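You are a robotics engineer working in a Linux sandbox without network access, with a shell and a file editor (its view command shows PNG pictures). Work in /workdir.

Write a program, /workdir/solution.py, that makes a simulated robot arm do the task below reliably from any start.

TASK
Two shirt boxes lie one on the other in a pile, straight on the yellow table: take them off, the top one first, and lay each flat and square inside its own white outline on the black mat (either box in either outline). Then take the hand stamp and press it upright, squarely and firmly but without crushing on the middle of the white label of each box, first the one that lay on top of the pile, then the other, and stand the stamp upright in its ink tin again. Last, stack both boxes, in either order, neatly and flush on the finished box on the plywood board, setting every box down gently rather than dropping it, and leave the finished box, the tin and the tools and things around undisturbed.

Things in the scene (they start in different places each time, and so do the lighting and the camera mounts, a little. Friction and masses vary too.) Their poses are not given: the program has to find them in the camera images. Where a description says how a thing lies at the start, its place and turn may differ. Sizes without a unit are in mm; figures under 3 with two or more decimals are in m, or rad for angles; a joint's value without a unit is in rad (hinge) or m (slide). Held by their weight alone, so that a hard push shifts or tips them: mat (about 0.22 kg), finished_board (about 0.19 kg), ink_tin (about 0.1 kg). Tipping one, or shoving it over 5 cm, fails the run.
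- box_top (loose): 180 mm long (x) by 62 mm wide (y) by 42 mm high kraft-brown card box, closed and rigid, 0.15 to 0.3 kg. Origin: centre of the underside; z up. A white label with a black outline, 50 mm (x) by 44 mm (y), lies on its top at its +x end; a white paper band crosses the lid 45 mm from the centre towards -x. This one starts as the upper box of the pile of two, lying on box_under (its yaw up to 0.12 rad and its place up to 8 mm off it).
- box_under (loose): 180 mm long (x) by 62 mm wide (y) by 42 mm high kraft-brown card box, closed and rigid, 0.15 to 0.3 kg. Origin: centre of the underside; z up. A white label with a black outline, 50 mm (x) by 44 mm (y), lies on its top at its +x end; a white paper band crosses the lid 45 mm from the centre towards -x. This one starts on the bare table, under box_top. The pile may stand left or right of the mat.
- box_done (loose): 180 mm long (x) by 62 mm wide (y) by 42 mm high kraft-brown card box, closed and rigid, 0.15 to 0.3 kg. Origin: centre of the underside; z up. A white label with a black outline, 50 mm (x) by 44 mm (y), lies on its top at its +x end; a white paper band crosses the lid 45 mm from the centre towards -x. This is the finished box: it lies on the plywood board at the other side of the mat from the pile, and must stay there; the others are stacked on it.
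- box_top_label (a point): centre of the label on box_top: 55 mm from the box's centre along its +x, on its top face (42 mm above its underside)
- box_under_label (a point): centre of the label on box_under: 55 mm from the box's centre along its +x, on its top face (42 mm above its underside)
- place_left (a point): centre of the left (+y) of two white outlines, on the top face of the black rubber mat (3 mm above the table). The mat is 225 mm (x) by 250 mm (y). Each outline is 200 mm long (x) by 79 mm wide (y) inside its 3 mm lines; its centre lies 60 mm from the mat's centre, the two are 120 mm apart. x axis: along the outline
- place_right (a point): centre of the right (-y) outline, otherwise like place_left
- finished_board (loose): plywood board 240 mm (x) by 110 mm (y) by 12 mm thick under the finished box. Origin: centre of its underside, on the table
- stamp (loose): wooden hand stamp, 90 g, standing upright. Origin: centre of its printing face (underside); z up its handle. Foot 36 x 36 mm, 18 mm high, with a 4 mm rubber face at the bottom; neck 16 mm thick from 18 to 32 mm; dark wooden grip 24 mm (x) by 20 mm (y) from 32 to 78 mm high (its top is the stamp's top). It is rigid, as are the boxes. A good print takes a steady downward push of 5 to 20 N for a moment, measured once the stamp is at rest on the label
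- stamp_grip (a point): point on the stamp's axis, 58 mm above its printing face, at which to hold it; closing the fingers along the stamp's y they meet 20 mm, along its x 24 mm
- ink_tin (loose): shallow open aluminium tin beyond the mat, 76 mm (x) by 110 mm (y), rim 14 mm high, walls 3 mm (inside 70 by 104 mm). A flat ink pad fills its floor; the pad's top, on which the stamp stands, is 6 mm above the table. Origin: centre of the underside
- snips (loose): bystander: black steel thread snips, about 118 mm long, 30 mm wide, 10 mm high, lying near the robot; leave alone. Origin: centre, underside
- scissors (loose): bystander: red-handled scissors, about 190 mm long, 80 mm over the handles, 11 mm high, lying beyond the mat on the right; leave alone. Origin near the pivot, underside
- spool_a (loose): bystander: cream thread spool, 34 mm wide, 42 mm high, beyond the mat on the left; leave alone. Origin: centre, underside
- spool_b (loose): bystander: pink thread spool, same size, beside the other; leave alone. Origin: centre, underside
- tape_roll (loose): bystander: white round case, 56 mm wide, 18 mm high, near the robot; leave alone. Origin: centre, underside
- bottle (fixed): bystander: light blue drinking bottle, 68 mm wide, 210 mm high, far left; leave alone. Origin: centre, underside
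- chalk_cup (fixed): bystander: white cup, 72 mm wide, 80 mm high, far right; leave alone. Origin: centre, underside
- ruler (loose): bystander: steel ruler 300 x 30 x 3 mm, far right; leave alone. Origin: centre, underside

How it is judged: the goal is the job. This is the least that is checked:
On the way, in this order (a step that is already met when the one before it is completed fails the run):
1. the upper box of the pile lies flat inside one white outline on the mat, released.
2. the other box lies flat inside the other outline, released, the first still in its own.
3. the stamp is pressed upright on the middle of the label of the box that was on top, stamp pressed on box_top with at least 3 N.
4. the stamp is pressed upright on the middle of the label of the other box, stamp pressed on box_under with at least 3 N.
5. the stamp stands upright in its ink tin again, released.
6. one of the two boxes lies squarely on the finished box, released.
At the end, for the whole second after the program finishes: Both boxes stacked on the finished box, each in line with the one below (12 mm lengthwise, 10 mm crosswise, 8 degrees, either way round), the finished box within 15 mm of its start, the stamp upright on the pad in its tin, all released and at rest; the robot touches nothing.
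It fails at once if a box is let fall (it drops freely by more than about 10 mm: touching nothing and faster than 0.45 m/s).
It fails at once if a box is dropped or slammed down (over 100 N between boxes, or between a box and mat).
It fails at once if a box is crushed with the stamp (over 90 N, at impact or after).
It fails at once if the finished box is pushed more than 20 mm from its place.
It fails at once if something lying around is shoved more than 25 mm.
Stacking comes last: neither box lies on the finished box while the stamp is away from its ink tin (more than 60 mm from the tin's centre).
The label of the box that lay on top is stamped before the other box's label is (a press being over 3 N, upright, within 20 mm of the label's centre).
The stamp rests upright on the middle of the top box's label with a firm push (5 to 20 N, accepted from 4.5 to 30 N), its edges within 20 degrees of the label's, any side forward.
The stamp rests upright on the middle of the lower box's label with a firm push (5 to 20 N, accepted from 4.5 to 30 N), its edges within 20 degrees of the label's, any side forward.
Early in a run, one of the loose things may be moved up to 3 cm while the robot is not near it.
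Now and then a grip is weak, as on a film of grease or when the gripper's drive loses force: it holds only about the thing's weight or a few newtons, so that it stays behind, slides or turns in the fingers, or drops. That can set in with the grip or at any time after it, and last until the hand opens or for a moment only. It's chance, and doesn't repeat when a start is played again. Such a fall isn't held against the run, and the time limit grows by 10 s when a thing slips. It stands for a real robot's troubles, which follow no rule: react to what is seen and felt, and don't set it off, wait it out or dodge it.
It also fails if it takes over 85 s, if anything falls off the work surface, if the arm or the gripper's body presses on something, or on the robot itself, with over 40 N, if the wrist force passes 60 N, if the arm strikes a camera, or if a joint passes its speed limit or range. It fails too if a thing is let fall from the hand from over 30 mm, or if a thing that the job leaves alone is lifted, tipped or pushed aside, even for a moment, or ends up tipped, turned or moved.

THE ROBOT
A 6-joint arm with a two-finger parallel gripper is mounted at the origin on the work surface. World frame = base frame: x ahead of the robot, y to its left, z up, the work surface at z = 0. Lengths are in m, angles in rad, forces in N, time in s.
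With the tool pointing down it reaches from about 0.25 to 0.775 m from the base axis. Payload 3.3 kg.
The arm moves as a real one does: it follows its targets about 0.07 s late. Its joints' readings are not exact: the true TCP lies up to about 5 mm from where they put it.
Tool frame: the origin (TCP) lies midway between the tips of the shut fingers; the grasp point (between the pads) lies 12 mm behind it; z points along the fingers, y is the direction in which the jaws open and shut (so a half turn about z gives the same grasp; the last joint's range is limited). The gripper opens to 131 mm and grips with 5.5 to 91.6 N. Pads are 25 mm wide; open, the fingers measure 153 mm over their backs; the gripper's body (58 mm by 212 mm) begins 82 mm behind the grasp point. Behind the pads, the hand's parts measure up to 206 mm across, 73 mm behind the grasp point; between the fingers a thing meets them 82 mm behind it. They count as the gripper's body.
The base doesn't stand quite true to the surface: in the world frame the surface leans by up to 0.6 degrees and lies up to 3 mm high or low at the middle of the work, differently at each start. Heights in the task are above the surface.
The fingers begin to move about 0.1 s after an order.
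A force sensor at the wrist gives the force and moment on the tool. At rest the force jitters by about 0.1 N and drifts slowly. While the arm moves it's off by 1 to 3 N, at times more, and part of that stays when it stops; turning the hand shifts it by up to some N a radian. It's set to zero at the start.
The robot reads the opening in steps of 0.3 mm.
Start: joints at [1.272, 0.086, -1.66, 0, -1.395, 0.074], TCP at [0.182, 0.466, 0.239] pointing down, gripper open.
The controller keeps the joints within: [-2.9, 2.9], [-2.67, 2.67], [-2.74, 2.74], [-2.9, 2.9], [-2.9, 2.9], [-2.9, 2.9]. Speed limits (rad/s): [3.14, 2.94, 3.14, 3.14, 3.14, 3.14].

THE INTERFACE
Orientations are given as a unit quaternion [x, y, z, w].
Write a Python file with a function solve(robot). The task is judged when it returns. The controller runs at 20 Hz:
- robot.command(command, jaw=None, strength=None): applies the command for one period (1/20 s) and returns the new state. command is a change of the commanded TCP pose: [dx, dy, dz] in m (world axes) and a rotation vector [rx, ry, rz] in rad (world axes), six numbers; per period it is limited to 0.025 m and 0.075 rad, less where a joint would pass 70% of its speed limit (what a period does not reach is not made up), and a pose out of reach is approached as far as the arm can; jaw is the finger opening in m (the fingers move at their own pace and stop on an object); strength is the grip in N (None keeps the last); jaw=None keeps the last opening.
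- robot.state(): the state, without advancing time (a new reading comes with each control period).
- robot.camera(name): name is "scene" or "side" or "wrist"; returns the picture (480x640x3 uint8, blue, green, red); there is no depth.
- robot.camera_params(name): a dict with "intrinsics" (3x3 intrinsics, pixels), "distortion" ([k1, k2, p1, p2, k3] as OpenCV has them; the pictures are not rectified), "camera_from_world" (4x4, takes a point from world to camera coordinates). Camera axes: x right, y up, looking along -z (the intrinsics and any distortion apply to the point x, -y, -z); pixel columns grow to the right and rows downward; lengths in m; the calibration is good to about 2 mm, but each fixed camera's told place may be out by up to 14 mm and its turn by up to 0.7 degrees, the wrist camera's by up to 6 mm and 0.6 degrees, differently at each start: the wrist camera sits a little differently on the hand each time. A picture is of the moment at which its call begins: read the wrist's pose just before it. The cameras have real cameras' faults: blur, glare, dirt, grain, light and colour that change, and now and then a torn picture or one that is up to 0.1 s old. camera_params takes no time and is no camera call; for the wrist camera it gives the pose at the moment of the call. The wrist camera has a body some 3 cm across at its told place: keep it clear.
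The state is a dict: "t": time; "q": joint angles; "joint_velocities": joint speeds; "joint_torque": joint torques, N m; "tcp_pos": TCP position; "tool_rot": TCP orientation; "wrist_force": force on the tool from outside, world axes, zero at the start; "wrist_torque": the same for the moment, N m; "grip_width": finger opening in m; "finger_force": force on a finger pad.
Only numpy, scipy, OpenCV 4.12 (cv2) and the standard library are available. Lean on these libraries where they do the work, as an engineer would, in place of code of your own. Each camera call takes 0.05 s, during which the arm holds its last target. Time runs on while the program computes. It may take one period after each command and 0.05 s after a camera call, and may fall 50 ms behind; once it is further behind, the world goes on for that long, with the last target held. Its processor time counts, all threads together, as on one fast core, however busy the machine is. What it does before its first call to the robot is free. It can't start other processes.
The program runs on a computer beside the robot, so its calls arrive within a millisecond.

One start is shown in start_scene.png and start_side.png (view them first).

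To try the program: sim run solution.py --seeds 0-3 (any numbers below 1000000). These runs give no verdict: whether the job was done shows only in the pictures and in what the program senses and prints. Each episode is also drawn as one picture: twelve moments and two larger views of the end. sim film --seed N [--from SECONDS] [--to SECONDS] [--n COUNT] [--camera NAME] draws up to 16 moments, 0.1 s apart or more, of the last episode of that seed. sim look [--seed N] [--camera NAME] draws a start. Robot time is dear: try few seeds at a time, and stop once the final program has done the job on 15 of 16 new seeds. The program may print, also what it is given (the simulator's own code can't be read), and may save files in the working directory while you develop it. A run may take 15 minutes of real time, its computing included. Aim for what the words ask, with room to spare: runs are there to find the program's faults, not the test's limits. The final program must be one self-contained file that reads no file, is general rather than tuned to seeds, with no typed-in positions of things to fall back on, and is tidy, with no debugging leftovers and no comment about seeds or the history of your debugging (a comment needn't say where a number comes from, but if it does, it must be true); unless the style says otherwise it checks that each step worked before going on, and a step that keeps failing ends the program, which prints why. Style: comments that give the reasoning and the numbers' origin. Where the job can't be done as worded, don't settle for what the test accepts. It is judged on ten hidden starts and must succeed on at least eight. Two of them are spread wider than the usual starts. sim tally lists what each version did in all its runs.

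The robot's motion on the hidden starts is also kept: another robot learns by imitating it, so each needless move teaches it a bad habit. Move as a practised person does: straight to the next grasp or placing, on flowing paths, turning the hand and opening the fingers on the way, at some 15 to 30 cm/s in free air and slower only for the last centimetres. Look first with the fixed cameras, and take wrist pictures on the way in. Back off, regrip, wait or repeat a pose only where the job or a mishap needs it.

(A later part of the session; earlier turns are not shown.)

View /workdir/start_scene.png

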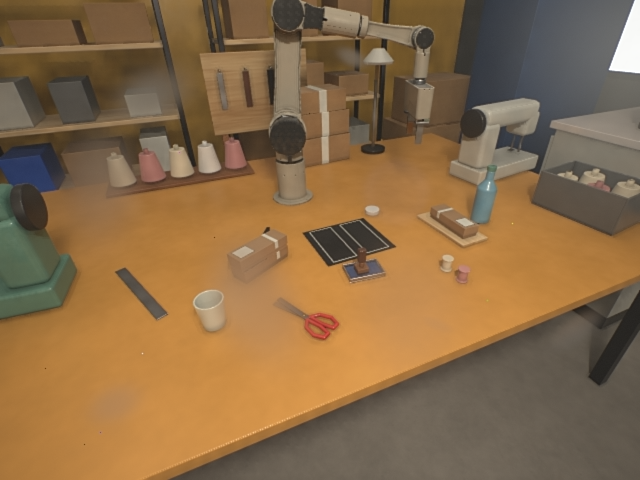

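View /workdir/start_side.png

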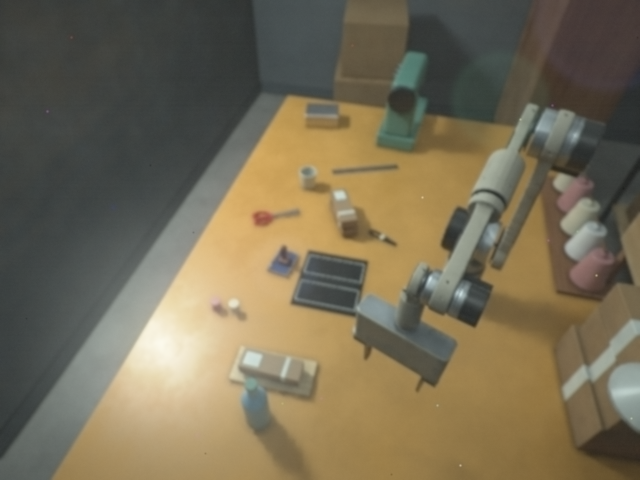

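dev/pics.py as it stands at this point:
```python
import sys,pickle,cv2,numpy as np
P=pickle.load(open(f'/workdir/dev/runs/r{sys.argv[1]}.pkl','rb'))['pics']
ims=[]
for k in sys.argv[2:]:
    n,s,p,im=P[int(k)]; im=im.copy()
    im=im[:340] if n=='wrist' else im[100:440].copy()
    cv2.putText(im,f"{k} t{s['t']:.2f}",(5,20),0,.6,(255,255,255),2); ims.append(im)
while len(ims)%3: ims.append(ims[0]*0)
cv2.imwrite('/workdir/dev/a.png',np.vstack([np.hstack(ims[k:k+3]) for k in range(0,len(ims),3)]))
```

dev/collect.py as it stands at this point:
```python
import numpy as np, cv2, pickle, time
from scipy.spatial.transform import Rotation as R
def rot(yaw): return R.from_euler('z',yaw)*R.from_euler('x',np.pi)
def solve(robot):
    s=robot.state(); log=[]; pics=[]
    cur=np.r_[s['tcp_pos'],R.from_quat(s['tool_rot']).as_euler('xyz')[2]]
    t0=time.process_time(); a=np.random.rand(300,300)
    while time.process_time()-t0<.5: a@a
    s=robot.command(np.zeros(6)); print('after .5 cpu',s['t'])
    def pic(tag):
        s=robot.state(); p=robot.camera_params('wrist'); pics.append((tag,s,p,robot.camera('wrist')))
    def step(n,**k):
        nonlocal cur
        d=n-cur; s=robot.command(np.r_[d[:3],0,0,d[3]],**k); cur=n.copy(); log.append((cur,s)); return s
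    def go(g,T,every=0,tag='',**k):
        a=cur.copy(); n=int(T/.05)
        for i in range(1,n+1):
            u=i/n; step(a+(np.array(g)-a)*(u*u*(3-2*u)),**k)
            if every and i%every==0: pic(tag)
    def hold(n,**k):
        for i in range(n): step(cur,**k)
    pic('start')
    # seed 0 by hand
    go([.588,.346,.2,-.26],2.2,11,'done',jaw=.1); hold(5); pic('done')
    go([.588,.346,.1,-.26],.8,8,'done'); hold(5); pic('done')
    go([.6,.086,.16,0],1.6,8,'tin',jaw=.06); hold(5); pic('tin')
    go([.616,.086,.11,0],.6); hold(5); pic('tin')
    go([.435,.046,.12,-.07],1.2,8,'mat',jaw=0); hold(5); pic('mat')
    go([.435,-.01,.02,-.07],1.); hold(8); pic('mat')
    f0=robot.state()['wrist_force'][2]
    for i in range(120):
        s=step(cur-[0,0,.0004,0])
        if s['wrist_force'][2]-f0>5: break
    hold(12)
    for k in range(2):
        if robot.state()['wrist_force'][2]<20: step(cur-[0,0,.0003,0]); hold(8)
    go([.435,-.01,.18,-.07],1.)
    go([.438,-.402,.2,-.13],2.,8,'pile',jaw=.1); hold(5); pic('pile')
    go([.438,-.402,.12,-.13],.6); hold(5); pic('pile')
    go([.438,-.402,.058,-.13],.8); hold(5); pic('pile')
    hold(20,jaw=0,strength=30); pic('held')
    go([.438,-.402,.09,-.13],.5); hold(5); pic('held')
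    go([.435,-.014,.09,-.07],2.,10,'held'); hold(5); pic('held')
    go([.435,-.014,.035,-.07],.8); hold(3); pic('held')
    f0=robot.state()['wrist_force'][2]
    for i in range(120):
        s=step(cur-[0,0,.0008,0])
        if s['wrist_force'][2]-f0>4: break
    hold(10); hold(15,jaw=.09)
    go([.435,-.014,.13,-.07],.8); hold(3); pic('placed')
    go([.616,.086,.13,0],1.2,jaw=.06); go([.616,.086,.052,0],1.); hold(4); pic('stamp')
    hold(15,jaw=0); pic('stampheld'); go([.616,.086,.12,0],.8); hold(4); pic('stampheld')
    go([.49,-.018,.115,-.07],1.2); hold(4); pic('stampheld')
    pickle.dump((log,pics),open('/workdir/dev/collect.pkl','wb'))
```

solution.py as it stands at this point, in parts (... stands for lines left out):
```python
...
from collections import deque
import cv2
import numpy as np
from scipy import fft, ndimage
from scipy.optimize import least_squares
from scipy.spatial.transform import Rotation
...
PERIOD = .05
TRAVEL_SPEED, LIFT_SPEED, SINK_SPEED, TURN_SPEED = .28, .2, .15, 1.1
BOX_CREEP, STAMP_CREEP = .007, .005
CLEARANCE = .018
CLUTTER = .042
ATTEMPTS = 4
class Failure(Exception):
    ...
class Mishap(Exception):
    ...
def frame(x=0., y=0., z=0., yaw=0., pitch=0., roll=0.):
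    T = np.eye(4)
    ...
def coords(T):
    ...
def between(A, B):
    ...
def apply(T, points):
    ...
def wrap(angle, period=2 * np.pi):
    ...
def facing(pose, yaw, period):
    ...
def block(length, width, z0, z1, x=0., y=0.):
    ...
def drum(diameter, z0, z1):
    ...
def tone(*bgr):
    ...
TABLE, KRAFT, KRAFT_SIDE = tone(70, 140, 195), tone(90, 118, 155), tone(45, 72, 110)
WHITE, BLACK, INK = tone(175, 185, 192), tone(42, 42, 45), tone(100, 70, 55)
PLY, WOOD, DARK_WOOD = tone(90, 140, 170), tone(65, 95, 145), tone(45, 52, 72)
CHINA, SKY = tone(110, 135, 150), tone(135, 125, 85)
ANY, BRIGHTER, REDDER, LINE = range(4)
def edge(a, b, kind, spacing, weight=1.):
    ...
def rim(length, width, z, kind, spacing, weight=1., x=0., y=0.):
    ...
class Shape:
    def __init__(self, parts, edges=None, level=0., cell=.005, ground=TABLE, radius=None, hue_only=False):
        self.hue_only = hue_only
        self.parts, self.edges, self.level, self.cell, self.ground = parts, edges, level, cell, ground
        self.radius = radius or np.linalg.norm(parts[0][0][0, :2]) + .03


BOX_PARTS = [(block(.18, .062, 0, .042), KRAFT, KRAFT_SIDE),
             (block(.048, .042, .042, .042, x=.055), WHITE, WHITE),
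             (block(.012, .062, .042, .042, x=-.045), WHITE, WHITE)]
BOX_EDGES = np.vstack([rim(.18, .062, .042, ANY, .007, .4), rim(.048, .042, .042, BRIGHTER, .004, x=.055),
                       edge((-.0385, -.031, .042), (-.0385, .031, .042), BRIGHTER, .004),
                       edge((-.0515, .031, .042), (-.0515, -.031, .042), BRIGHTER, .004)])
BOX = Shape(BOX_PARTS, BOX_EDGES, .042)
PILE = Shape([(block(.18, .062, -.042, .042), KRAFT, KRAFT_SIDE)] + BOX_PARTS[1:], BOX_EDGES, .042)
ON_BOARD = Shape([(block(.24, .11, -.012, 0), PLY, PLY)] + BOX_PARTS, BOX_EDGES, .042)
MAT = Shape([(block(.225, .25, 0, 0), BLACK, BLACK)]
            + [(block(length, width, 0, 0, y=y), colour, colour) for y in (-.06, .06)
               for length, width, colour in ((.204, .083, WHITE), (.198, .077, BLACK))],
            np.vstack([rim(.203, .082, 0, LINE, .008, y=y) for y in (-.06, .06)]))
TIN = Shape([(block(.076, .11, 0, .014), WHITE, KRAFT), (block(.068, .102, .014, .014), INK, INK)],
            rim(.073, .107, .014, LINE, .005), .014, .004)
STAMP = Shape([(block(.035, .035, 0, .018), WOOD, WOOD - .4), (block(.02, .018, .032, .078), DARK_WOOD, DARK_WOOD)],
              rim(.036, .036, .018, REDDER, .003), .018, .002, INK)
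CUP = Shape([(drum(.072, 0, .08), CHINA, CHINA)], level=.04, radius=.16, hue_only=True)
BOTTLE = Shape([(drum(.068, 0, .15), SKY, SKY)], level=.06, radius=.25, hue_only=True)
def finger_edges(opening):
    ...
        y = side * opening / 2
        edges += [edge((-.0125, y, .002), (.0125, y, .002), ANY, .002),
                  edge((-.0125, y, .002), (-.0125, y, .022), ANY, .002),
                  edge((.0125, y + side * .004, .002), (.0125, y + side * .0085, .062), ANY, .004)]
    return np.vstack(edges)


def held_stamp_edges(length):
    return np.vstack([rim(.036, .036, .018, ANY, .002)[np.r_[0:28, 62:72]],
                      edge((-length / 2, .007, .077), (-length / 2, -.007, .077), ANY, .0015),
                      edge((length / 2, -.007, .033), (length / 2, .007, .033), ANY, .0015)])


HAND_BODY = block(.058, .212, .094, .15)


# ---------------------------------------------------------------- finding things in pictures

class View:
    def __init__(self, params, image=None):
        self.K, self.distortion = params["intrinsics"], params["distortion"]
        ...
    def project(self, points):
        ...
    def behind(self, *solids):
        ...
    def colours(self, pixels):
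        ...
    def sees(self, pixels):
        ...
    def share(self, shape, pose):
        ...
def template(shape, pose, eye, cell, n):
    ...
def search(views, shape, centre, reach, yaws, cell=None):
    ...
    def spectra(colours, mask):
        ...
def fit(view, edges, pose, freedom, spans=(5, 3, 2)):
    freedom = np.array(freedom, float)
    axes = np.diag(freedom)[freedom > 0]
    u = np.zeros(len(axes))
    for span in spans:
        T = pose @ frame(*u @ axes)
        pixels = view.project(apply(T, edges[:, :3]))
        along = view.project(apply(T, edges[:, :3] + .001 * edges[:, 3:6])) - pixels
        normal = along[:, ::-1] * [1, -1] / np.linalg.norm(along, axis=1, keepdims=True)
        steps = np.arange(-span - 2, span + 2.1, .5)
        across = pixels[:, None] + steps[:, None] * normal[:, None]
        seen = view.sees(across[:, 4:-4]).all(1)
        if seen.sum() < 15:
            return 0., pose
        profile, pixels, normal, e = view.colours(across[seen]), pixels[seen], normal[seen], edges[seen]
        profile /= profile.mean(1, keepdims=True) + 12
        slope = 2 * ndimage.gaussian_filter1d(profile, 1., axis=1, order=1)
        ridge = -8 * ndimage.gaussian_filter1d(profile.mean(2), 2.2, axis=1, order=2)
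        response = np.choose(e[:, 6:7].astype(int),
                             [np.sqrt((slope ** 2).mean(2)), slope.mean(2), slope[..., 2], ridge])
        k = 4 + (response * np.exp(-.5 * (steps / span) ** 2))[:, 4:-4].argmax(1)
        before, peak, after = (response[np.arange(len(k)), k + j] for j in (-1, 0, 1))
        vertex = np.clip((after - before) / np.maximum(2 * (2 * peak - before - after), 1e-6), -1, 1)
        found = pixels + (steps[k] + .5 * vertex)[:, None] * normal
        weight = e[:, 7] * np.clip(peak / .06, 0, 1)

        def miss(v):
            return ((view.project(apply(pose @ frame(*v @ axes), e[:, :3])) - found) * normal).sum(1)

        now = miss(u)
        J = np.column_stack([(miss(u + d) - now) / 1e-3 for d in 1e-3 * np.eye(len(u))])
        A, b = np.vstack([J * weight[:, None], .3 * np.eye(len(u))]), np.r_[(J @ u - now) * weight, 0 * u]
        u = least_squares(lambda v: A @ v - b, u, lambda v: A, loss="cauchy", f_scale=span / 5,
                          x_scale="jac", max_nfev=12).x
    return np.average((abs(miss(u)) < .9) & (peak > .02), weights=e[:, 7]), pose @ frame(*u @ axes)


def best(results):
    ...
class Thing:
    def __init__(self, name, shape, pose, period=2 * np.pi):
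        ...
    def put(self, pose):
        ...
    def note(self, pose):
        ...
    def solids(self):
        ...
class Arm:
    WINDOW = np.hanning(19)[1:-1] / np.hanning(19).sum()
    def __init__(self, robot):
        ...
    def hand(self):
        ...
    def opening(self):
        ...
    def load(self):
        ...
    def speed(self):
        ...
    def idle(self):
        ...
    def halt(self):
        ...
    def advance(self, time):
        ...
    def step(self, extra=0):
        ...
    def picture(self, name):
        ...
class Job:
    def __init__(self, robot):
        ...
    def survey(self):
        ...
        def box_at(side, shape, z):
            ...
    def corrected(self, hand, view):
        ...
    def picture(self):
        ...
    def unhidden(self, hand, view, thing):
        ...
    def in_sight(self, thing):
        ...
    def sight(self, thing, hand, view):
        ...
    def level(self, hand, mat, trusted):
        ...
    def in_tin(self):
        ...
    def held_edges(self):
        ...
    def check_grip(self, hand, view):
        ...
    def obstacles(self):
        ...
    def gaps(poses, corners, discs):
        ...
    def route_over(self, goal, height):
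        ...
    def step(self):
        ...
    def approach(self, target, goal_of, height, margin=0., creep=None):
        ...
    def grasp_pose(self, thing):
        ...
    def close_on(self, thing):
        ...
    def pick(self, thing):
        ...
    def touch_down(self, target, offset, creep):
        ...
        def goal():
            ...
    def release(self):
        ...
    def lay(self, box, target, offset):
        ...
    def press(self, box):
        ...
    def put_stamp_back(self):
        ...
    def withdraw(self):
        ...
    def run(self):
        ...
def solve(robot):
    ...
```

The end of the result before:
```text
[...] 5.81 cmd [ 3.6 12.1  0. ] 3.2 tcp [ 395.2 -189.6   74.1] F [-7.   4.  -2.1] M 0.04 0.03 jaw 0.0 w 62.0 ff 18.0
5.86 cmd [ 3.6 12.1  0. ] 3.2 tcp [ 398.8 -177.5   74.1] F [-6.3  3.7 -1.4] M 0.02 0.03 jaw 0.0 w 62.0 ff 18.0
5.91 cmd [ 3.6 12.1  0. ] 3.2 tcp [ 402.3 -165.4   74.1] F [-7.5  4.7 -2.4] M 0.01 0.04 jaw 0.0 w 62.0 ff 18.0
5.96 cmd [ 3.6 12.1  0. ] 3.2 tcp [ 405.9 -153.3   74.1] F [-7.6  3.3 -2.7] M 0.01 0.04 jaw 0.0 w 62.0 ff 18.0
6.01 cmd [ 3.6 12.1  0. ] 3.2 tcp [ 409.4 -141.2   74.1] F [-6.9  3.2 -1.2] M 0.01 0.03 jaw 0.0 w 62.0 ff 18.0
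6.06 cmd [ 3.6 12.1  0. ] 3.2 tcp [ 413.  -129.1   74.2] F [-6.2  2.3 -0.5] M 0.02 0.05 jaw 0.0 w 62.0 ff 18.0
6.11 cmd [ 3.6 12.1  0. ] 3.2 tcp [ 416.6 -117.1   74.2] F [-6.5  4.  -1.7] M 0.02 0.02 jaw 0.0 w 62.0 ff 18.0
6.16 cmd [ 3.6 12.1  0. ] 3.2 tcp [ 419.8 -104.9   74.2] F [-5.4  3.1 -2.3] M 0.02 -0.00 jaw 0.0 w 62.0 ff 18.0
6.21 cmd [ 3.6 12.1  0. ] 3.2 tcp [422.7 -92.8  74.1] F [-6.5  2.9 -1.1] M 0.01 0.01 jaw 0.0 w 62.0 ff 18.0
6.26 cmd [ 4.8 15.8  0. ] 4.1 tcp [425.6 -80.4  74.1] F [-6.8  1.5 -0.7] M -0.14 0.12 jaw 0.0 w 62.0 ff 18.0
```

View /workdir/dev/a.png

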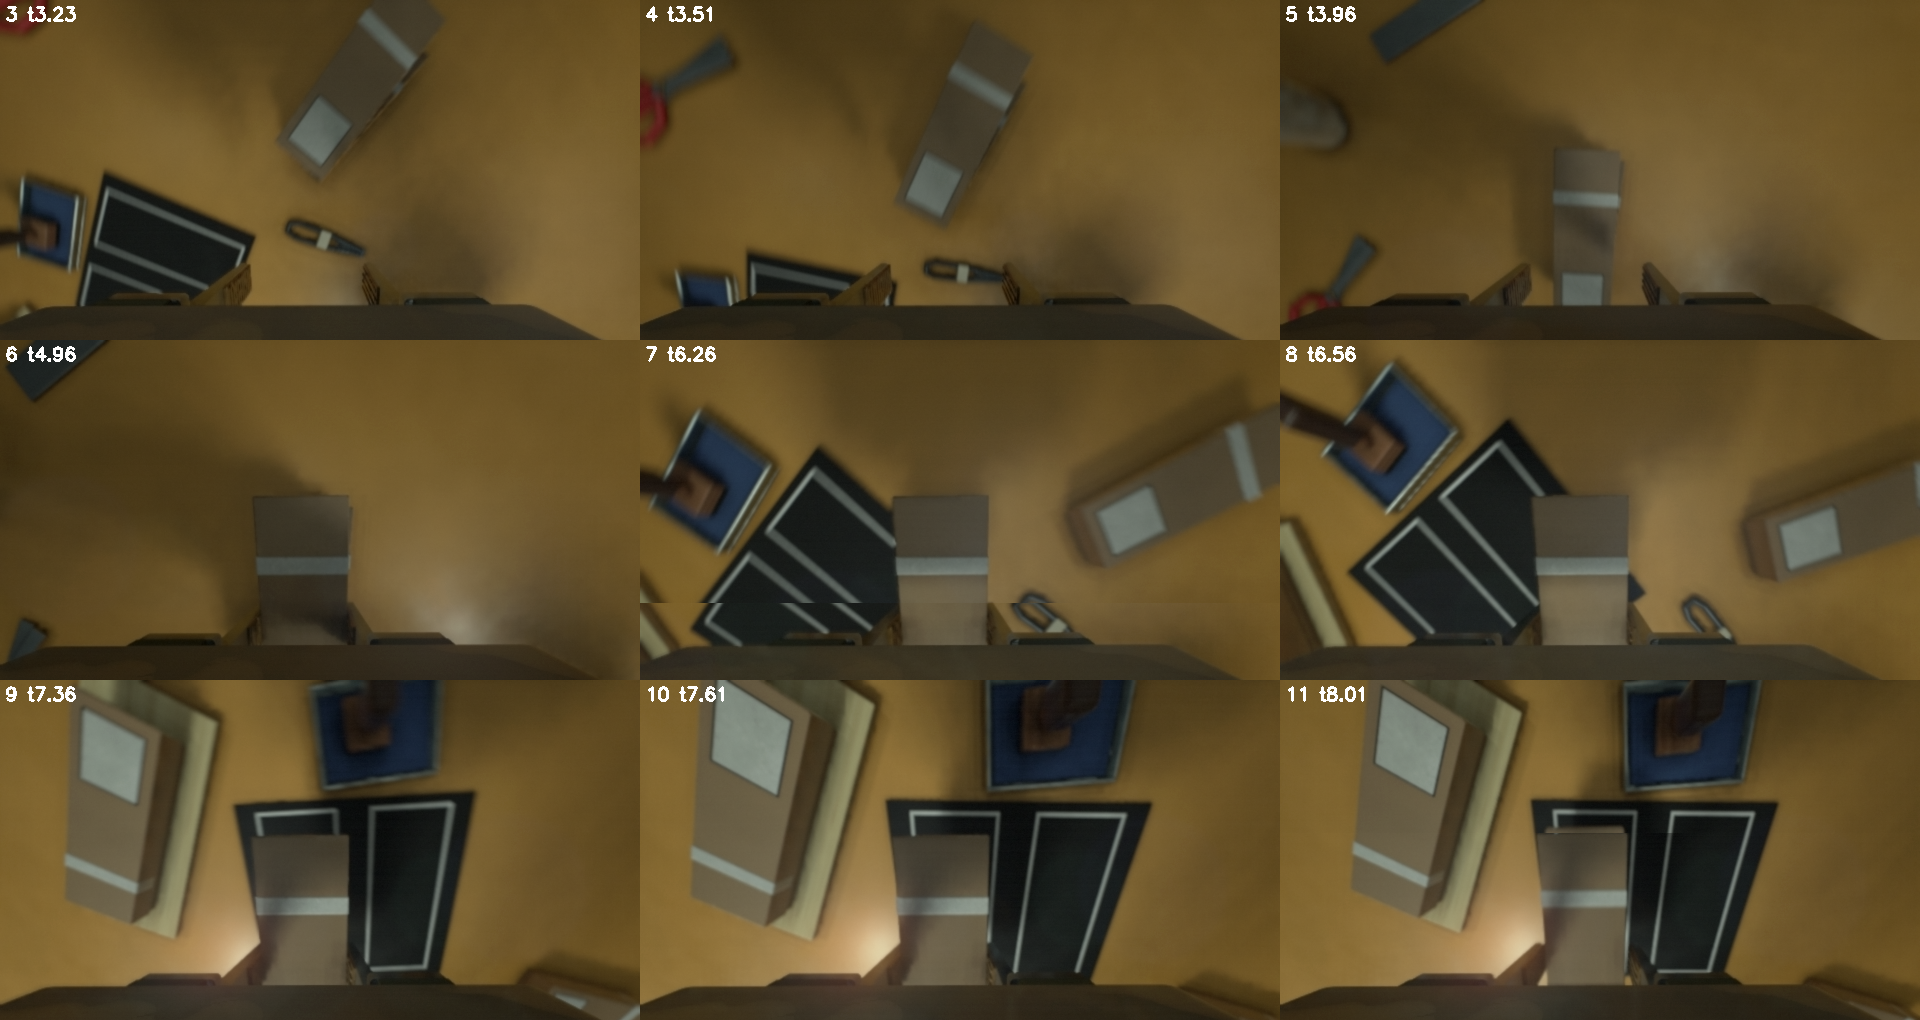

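```bash
cd /workdir; cat > dev/t7.py <<'E'
import sys,pickle; sys.path.insert(0,'/workdir')
from solution import *
np.set_printoptions(precision=1,suppress=True,linewidth=200)
def show(T): c=coords(T); return np.r_[c[:3]*1000,np.degrees(c[3:])]
def load(seed,k,mount):
    n,s,p,im=pickle.load(open(f'/workdir/dev/runs/r{seed}.pkl','rb'))['pics'][k]
    H=np.eye(4);H[:3,:3]=Rotation.from_quat(s['tool_rot']).as_matrix()*[1,-1,-1];H[:3,3]=s['tcp_pos']
    v=View(p,im); v.T=v.T@H@frame(*np.array(mount)/1000)@np.linalg.inv(H)
    return H,v.behind(apply(H,HAND_BODY)),im
E=np.vstack([rim(.18,.062,.042,ANY,.004),BOX_EDGES[BOX_EDGES[:,6]>0]])
ims=[]
for seed,ks,m,g in((1,(6,7,8,9,10),(-1.9,3.6,2.3),frame(0,0,-.0139,np.pi)),(0,(6,7,9,10,11),(-2.7,-2.4,4.5),frame(0,0,-.0127))):
  for k in ks:
    H,v,im=load(seed,k,m)
    s,T=fit(v,E,H@g,[.003,.002,.004,.02,0,0]); s2,T2=fit(v,E,T,[.003,0,.01,0,.15,0])
    print(seed,k,'%.2f'%s,show(between(H,T)),'%.2f'%s2,show(between(H,T2)))
    o=cv2.resize(np.clip(im*(1.8 if seed else 1),0,255).astype(np.uint8),None,fx=3,fy=3,interpolation=cv2.INTER_CUBIC)
    for q in v.project(apply(T,E[:,:3])): cv2.circle(o,tuple((q*3+1).round().astype(int)),1,(0,255,0),-1)
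    ims.append(o[140*3:315*3,245*3:370*3])
cv2.imwrite('/workdir/dev/a.png',np.vstack([np.hstack(ims[k:k+5]) for k in (0,5)]))
E
python3 dev/t7.py
```

View /workdir/dev/a.png

```text
1 6 0.64 [  -0.9    0.9  -16.3 -179.7    0.     0. ] 0.63 [  -0.5    0.9  -17.  -179.7    0.7    0. ]
1 7 0.78 [  -0.2    0.6  -16.7 -179.5    0.     0. ] 0.78 [   0.2    0.6  -17.2 -179.5    0.7    0. ]
1 8 0.77 [  -0.2    0.7  -16.7 -179.5    0.     0. ] 0.77 [   0.3    0.7  -17.3 -179.5    0.7    0. ]
1 9 0.74 [  -0.2    0.9  -16.1 -179.7    0.     0. ] 0.74 [   0.4    0.9  -17.  -179.7    0.8    0. ]
1 10 0.75 [  -0.2    0.7  -16.3 -179.5    0.     0. ] 0.73 [   1.8    0.7  -18.8 -179.5    2.8    0. ]
0 6 0.87 [  0.8   0.8 -12.6   0.1   0.    0. ] 0.88 [  1.    0.8 -12.7   0.1  -0.2   0. ]
0 7 0.90 [  1.    0.7 -12.1   0.4   0.    0. ] 0.91 [  1.5   0.7 -12.8   0.4  -0.8  -0. ]
0 9 0.94 [  0.8   0.5 -12.3   0.5   0.    0. ] 0.93 [  0.9   0.5 -12.3   0.5  -0.1   0. ]
0 10 0.93 [  1.    0.8 -12.2   0.2   0.    0. ] 0.95 [  1.1   0.8 -12.4   0.2  -0.2   0. ]
0 11 0.57 [ 1.3 -0.1 -9.2  0.5  0.   0. ] 0.72 [  6.4  -0.1 -14.8   0.5  -7.3   0. ]
```

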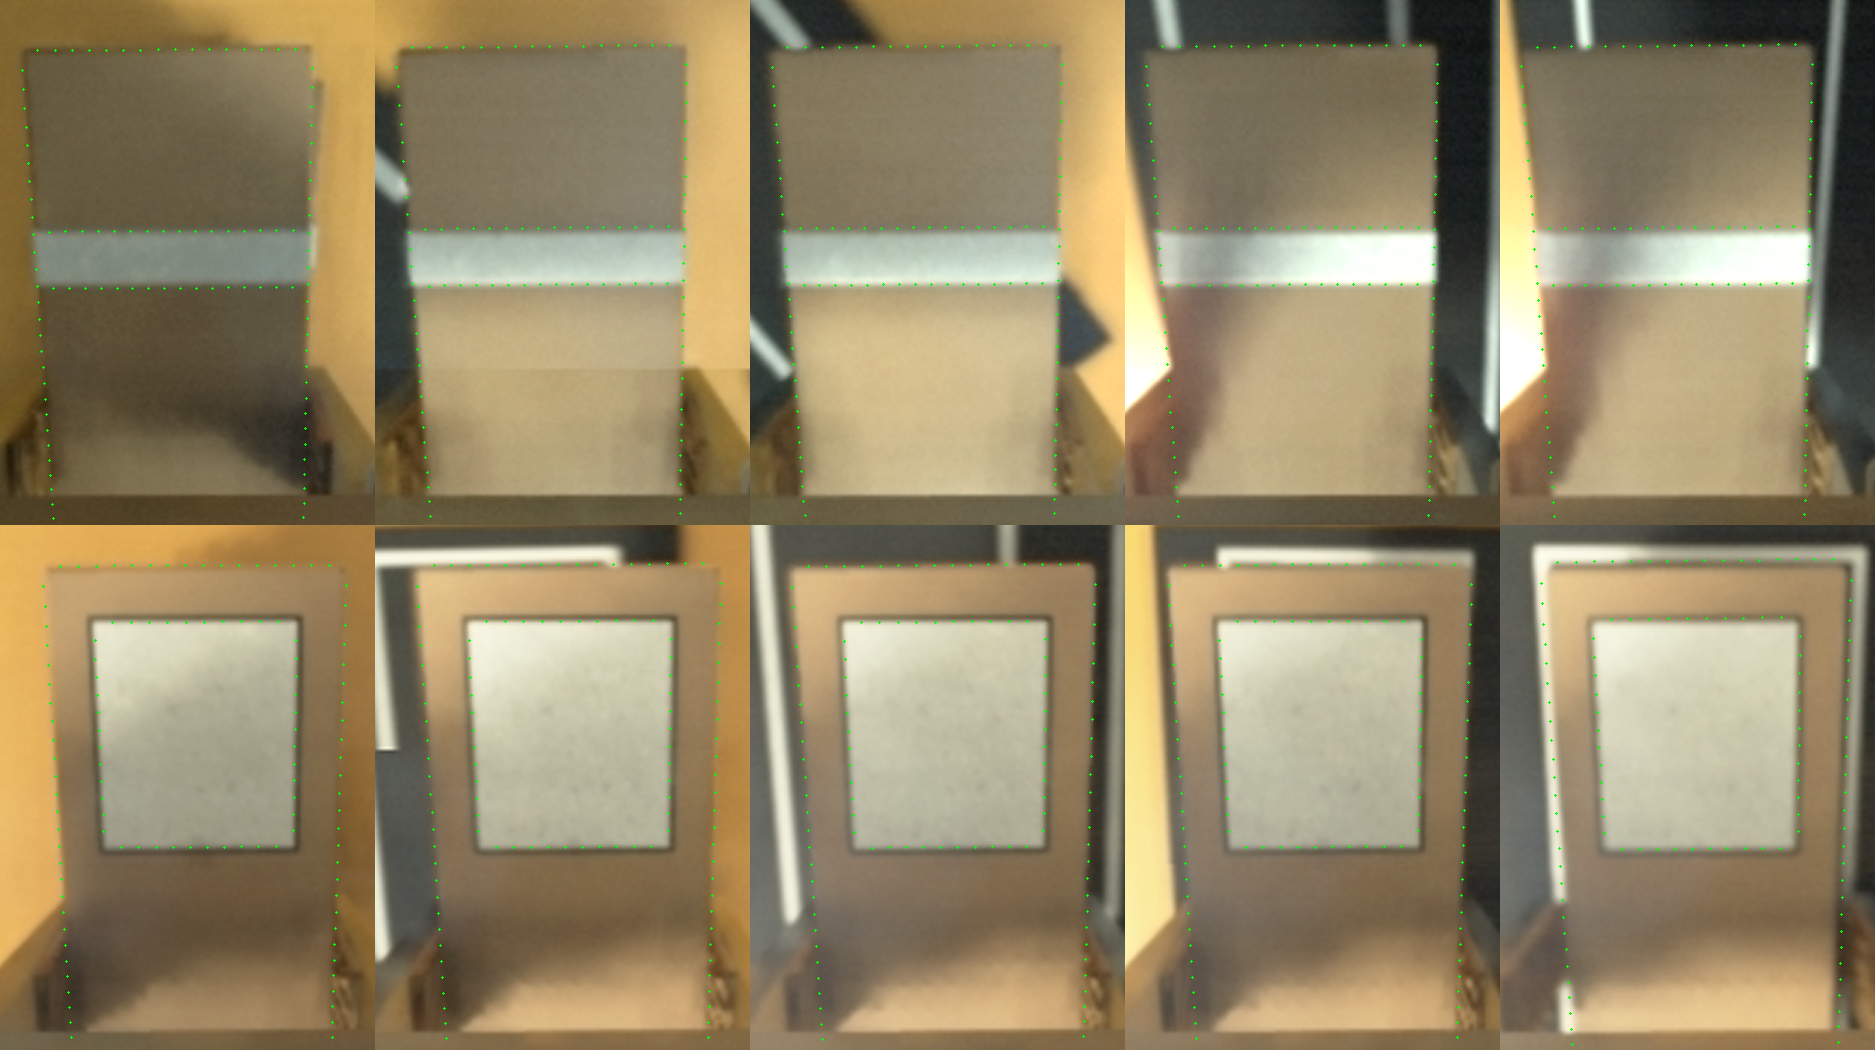

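```bash
cd /workdir; python3 - <<'E'
s=open('solution.py').read()
def rep(a,b,new):
    global s
    i=s.index(a); j=s.index(b,i); s=s[:i]+new+s[j:]
rep("BOX_EDGES = np","BOX = Shape",'''PRINT_EDGES = np.vstack([rim(.048, .042, .042, BRIGHTER, .004, x=.055),
                         edge((-.039, -.031, .042), (-.039, .031, .042), BRIGHTER, .004),
                         edge((-.051, .031, .042), (-.051, -.031, .042), BRIGHTER, .004)])
BOX_EDGES = np.vstack([PRINT_EDGES, rim(.18, .062, .042, ANY, .007, .5)])
HELD_BOX_EDGES = np.vstack([PRINT_EDGES, rim(.18, .062, .042, ANY, .004)])
''')
rep("def held_stamp_edges","HAND_BODY",'''def held_stamp_edges(length):
    return np.vstack([edge((.018, -.016, .018), (.018, .016, .018), REDDER, .003),
                      edge((.018, -.016, .001), (.018, .016, .001), ANY, .003),
                      edge((.002, .018, .018), (.018, .018, .018), ANY, .003),
                      edge((.002, -.018, .018), (.018, -.018, .018), ANY, .003),
                      edge((.001 - length / 2, .006, .076), (.001 - length / 2, -.006, .076), ANY, .0008)])


''')
s=s.replace('''        k = 4 + (response * np.exp(-.5 * (steps / span) ** 2))[:, 4:-4].argmax(1)
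''','''        peaks = response * (response == ndimage.maximum_filter1d(response, 3, axis=1))
        k = 4 + (np.tanh(peaks / .07) * np.exp(-.5 * (steps / span) ** 2))[:, 4:-4].argmax(1)
''')
open('solution.py','w').write(s)
E
cat > dev/t7.py <<'E'
import sys,pickle; sys.path.insert(0,'/workdir')
from solution import *
np.set_printoptions(precision=1,suppress=True,linewidth=200)
def show(T): c=coords(T); return np.r_[c[:3]*1000,np.degrees(c[3:])]
def load(seed,k,mount):
    n,s,p,im=pickle.load(open('/workdir/dev/collect.pkl','rb'))[1][k] if seed<0 else pickle.load(open(f'/workdir/dev/runs/r{seed}.pkl','rb'))['pics'][k]
    H=np.eye(4);H[:3,:3]=Rotation.from_quat(s['tool_rot']).as_matrix()*[1,-1,-1];H[:3,3]=s['tcp_pos']
    v=View(p,im); v.T=v.T@H@frame(*np.array(mount)/1000)@np.linalg.inv(H)
    return H,v.behind(apply(H,HAND_BODY)),im
m0=(-2.7,-2.4,4.5)
for seed,ks,m,g in((1,(6,7,8,9,10),(-1.9,3.6,2.3),frame(0,0,-.0139,np.pi)),(0,(6,7,9,10,11),m0,frame(0,0,-.0127))):
  for k in ks:
    H,v,im=load(seed,k,m);E=HELD_BOX_EDGES
    s,T=fit(v,E,H@g,[.003,.002,.004,.02,0,0]); s2,T2=fit(v,E,T,[.003,0,.01,0,.15,0])
    print(seed,k,'%.2f'%s,show(between(H,T)),'%.2f'%s2,show(between(H,T2)))
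ims=[]
for k in range(25,31):
    H,v,im=load(0,k,m0); g=frame(.0007,.0008,-.0453); E=held_stamp_edges(.024)
    s,T=fit(v,E,H@g,[.002,.002,0,0,0,0],(3,2))
    piv=frame(z=.012); B=between(piv,g); E2=E.copy();E2[:,:3]=apply(B,E[:,:3]);E2[:,3:6]=E[:,3:6]@B[:3,:3].T
    s2,T2=fit(v,E2,H@piv,[.0005,0,.01,0,.15,0],(3,2))
    print('stamp',k,'%.2f'%s,show(between(H,T)),'%.2f'%s2,show(between(H@piv,T2)))
    o=cv2.resize(im,None,fx=5,fy=5,interpolation=cv2.INTER_CUBIC)
    for q in v.project(apply(T,E[:,:3])): cv2.circle(o,tuple((q*5+2).astype(int)),1,(0,255,0),-1)
    ims.append(o[220*5:315*5,287*5:347*5])
cv2.imwrite('/workdir/dev/a.png',np.hstack(ims))
for seed,k,held in((-1,17,0),(-1,19,0),(-1,18,0),(-1,5,0),(-1,24,0),(-1,33,1),(-1,34,1),(0,10,1),(0,11,1)):
    H,v,im=load(seed,k,m0)
    if held: v=v.behind(apply(H,block(.18,.062,-.012,.03,x=.016*(seed<0))))
    s,T=search([v],MAT,np.array([.456,.02,.004]),.03,[-.07]); s,T=fit(v,MAT.edges,T,[.01,.01,.006,.1,.02,.02]); print('mat',seed,k,'%.2f %.2f'%(s,v.share(MAT,T)),show(T))
E
python3 dev/t7.py
```

View /workdir/dev/a.png

```text
1 6 0.89 [  -0.5    0.9  -16.2 -179.7    0.     0. ] 0.89 [  -0.6    0.9  -16.1 -179.7   -0.1    0. ]
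1 7 0.93 [  -0.6    0.6  -16.2 -179.5    0.     0. ] 0.93 [   0.3    0.6  -17.  -179.5    1.2    0. ]
1 8 0.86 [  -0.8    0.8  -16.8 -179.6    0.     0. ] 0.86 [  -0.1    0.8  -17.6 -179.6    1.     0. ]
1 9 0.89 [  -0.6    1.   -15.7 -179.8    0.     0. ] 0.87 [   1.8    1.   -18.1 -179.8    3.3    0. ]
1 10 0.86 [  -0.5    0.8  -15.5 -179.6    0.     0. ] 0.89 [   2.     0.8  -18.8 -179.6    3.5    0. ]
0 6 0.85 [  0.8   0.8 -12.6   0.1   0.    0. ] 0.89 [  1.2   0.8 -13.    0.1  -0.5  -0. ]
0 7 0.91 [  1.    0.7 -12.1   0.4   0.    0. ] 0.90 [  1.5   0.7 -12.8   0.4  -0.8  -0. ]
0 9 0.94 [  0.8   0.5 -12.3   0.5   0.    0. ] 0.93 [  1.    0.5 -12.5   0.5  -0.2  -0. ]
0 10 0.93 [  0.9   0.8 -12.2   0.2   0.    0. ] 0.92 [  1.    0.8 -12.3   0.2  -0.1   0. ]
0 11 0.73 [  0.3   0.7 -13.4  -0.1   0.    0. ] 0.76 [ -0.2   0.7 -12.8  -0.1   0.8  -0. ]
stamp 25 0.47 [  1.7   0.9 -45.3  -0.    0.   -0. ] 0.62 [ 5.1  0.   2.9 -0.   5.5  0. ]
stamp 26 0.62 [ -0.    0.3 -45.3  -0.    0.   -0. ] 0.53 [-0.1 -0.  -3.4  0.   0.1 -0. ]
stamp 27 0.75 [  0.8  -0.1 -45.3   0.    0.   -0. ] 0.75 [ 0.2  0.   9.6  0.  -2.5 -0. ]
stamp 28 0.81 [  1.3   1.4 -45.3   0.    0.   -0. ] 0.75 [ 5.9  0.   4.5  0.   4.9 -0. ]
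stamp 29 0.62 [  1.1   0.9 -45.3   0.    0.   -0. ] 0.78 [ 3.2 -0.  -8.   0.   4.9 -0. ]
stamp 30 0.84 [  1.2   0.4 -45.3  -0.    0.    0. ] 1.00 [ 2.6 -0.  -3.   0.   3.2  0. ]
mat -1 17 0.98 0.83 [456.5  14.7   5.5  -4.    0.1   0.7]
mat -1 19 0.95 1.00 [455.8  15.1   6.3  -4.2   0.3   0.8]
mat -1 18 0.86 0.65 [455.7  15.4   4.9  -4.4  -0.6  -1.1]
mat -1 5 1.00 0.70 [454.5  32.1   3.8  -4.   -0.1   0.8]
mat -1 24 1.00 0.66 [454.7  16.9   9.1  -4.    0.2   0.9]
mat -1 33 0.98 0.39 [456.5  14.7   6.2  -4.1   0.1   0.4]
mat -1 34 1.00 0.47 [455.9  14.3   5.5  -3.8  -0.9   0.2]
mat 0 10 1.00 0.41 [459.7  12.8   4.4  -3.9   0.    0.7]
mat 0 11 1.00 0.39 [457.7  13.5   3.3  -4.2  -0.2   0.3]
```

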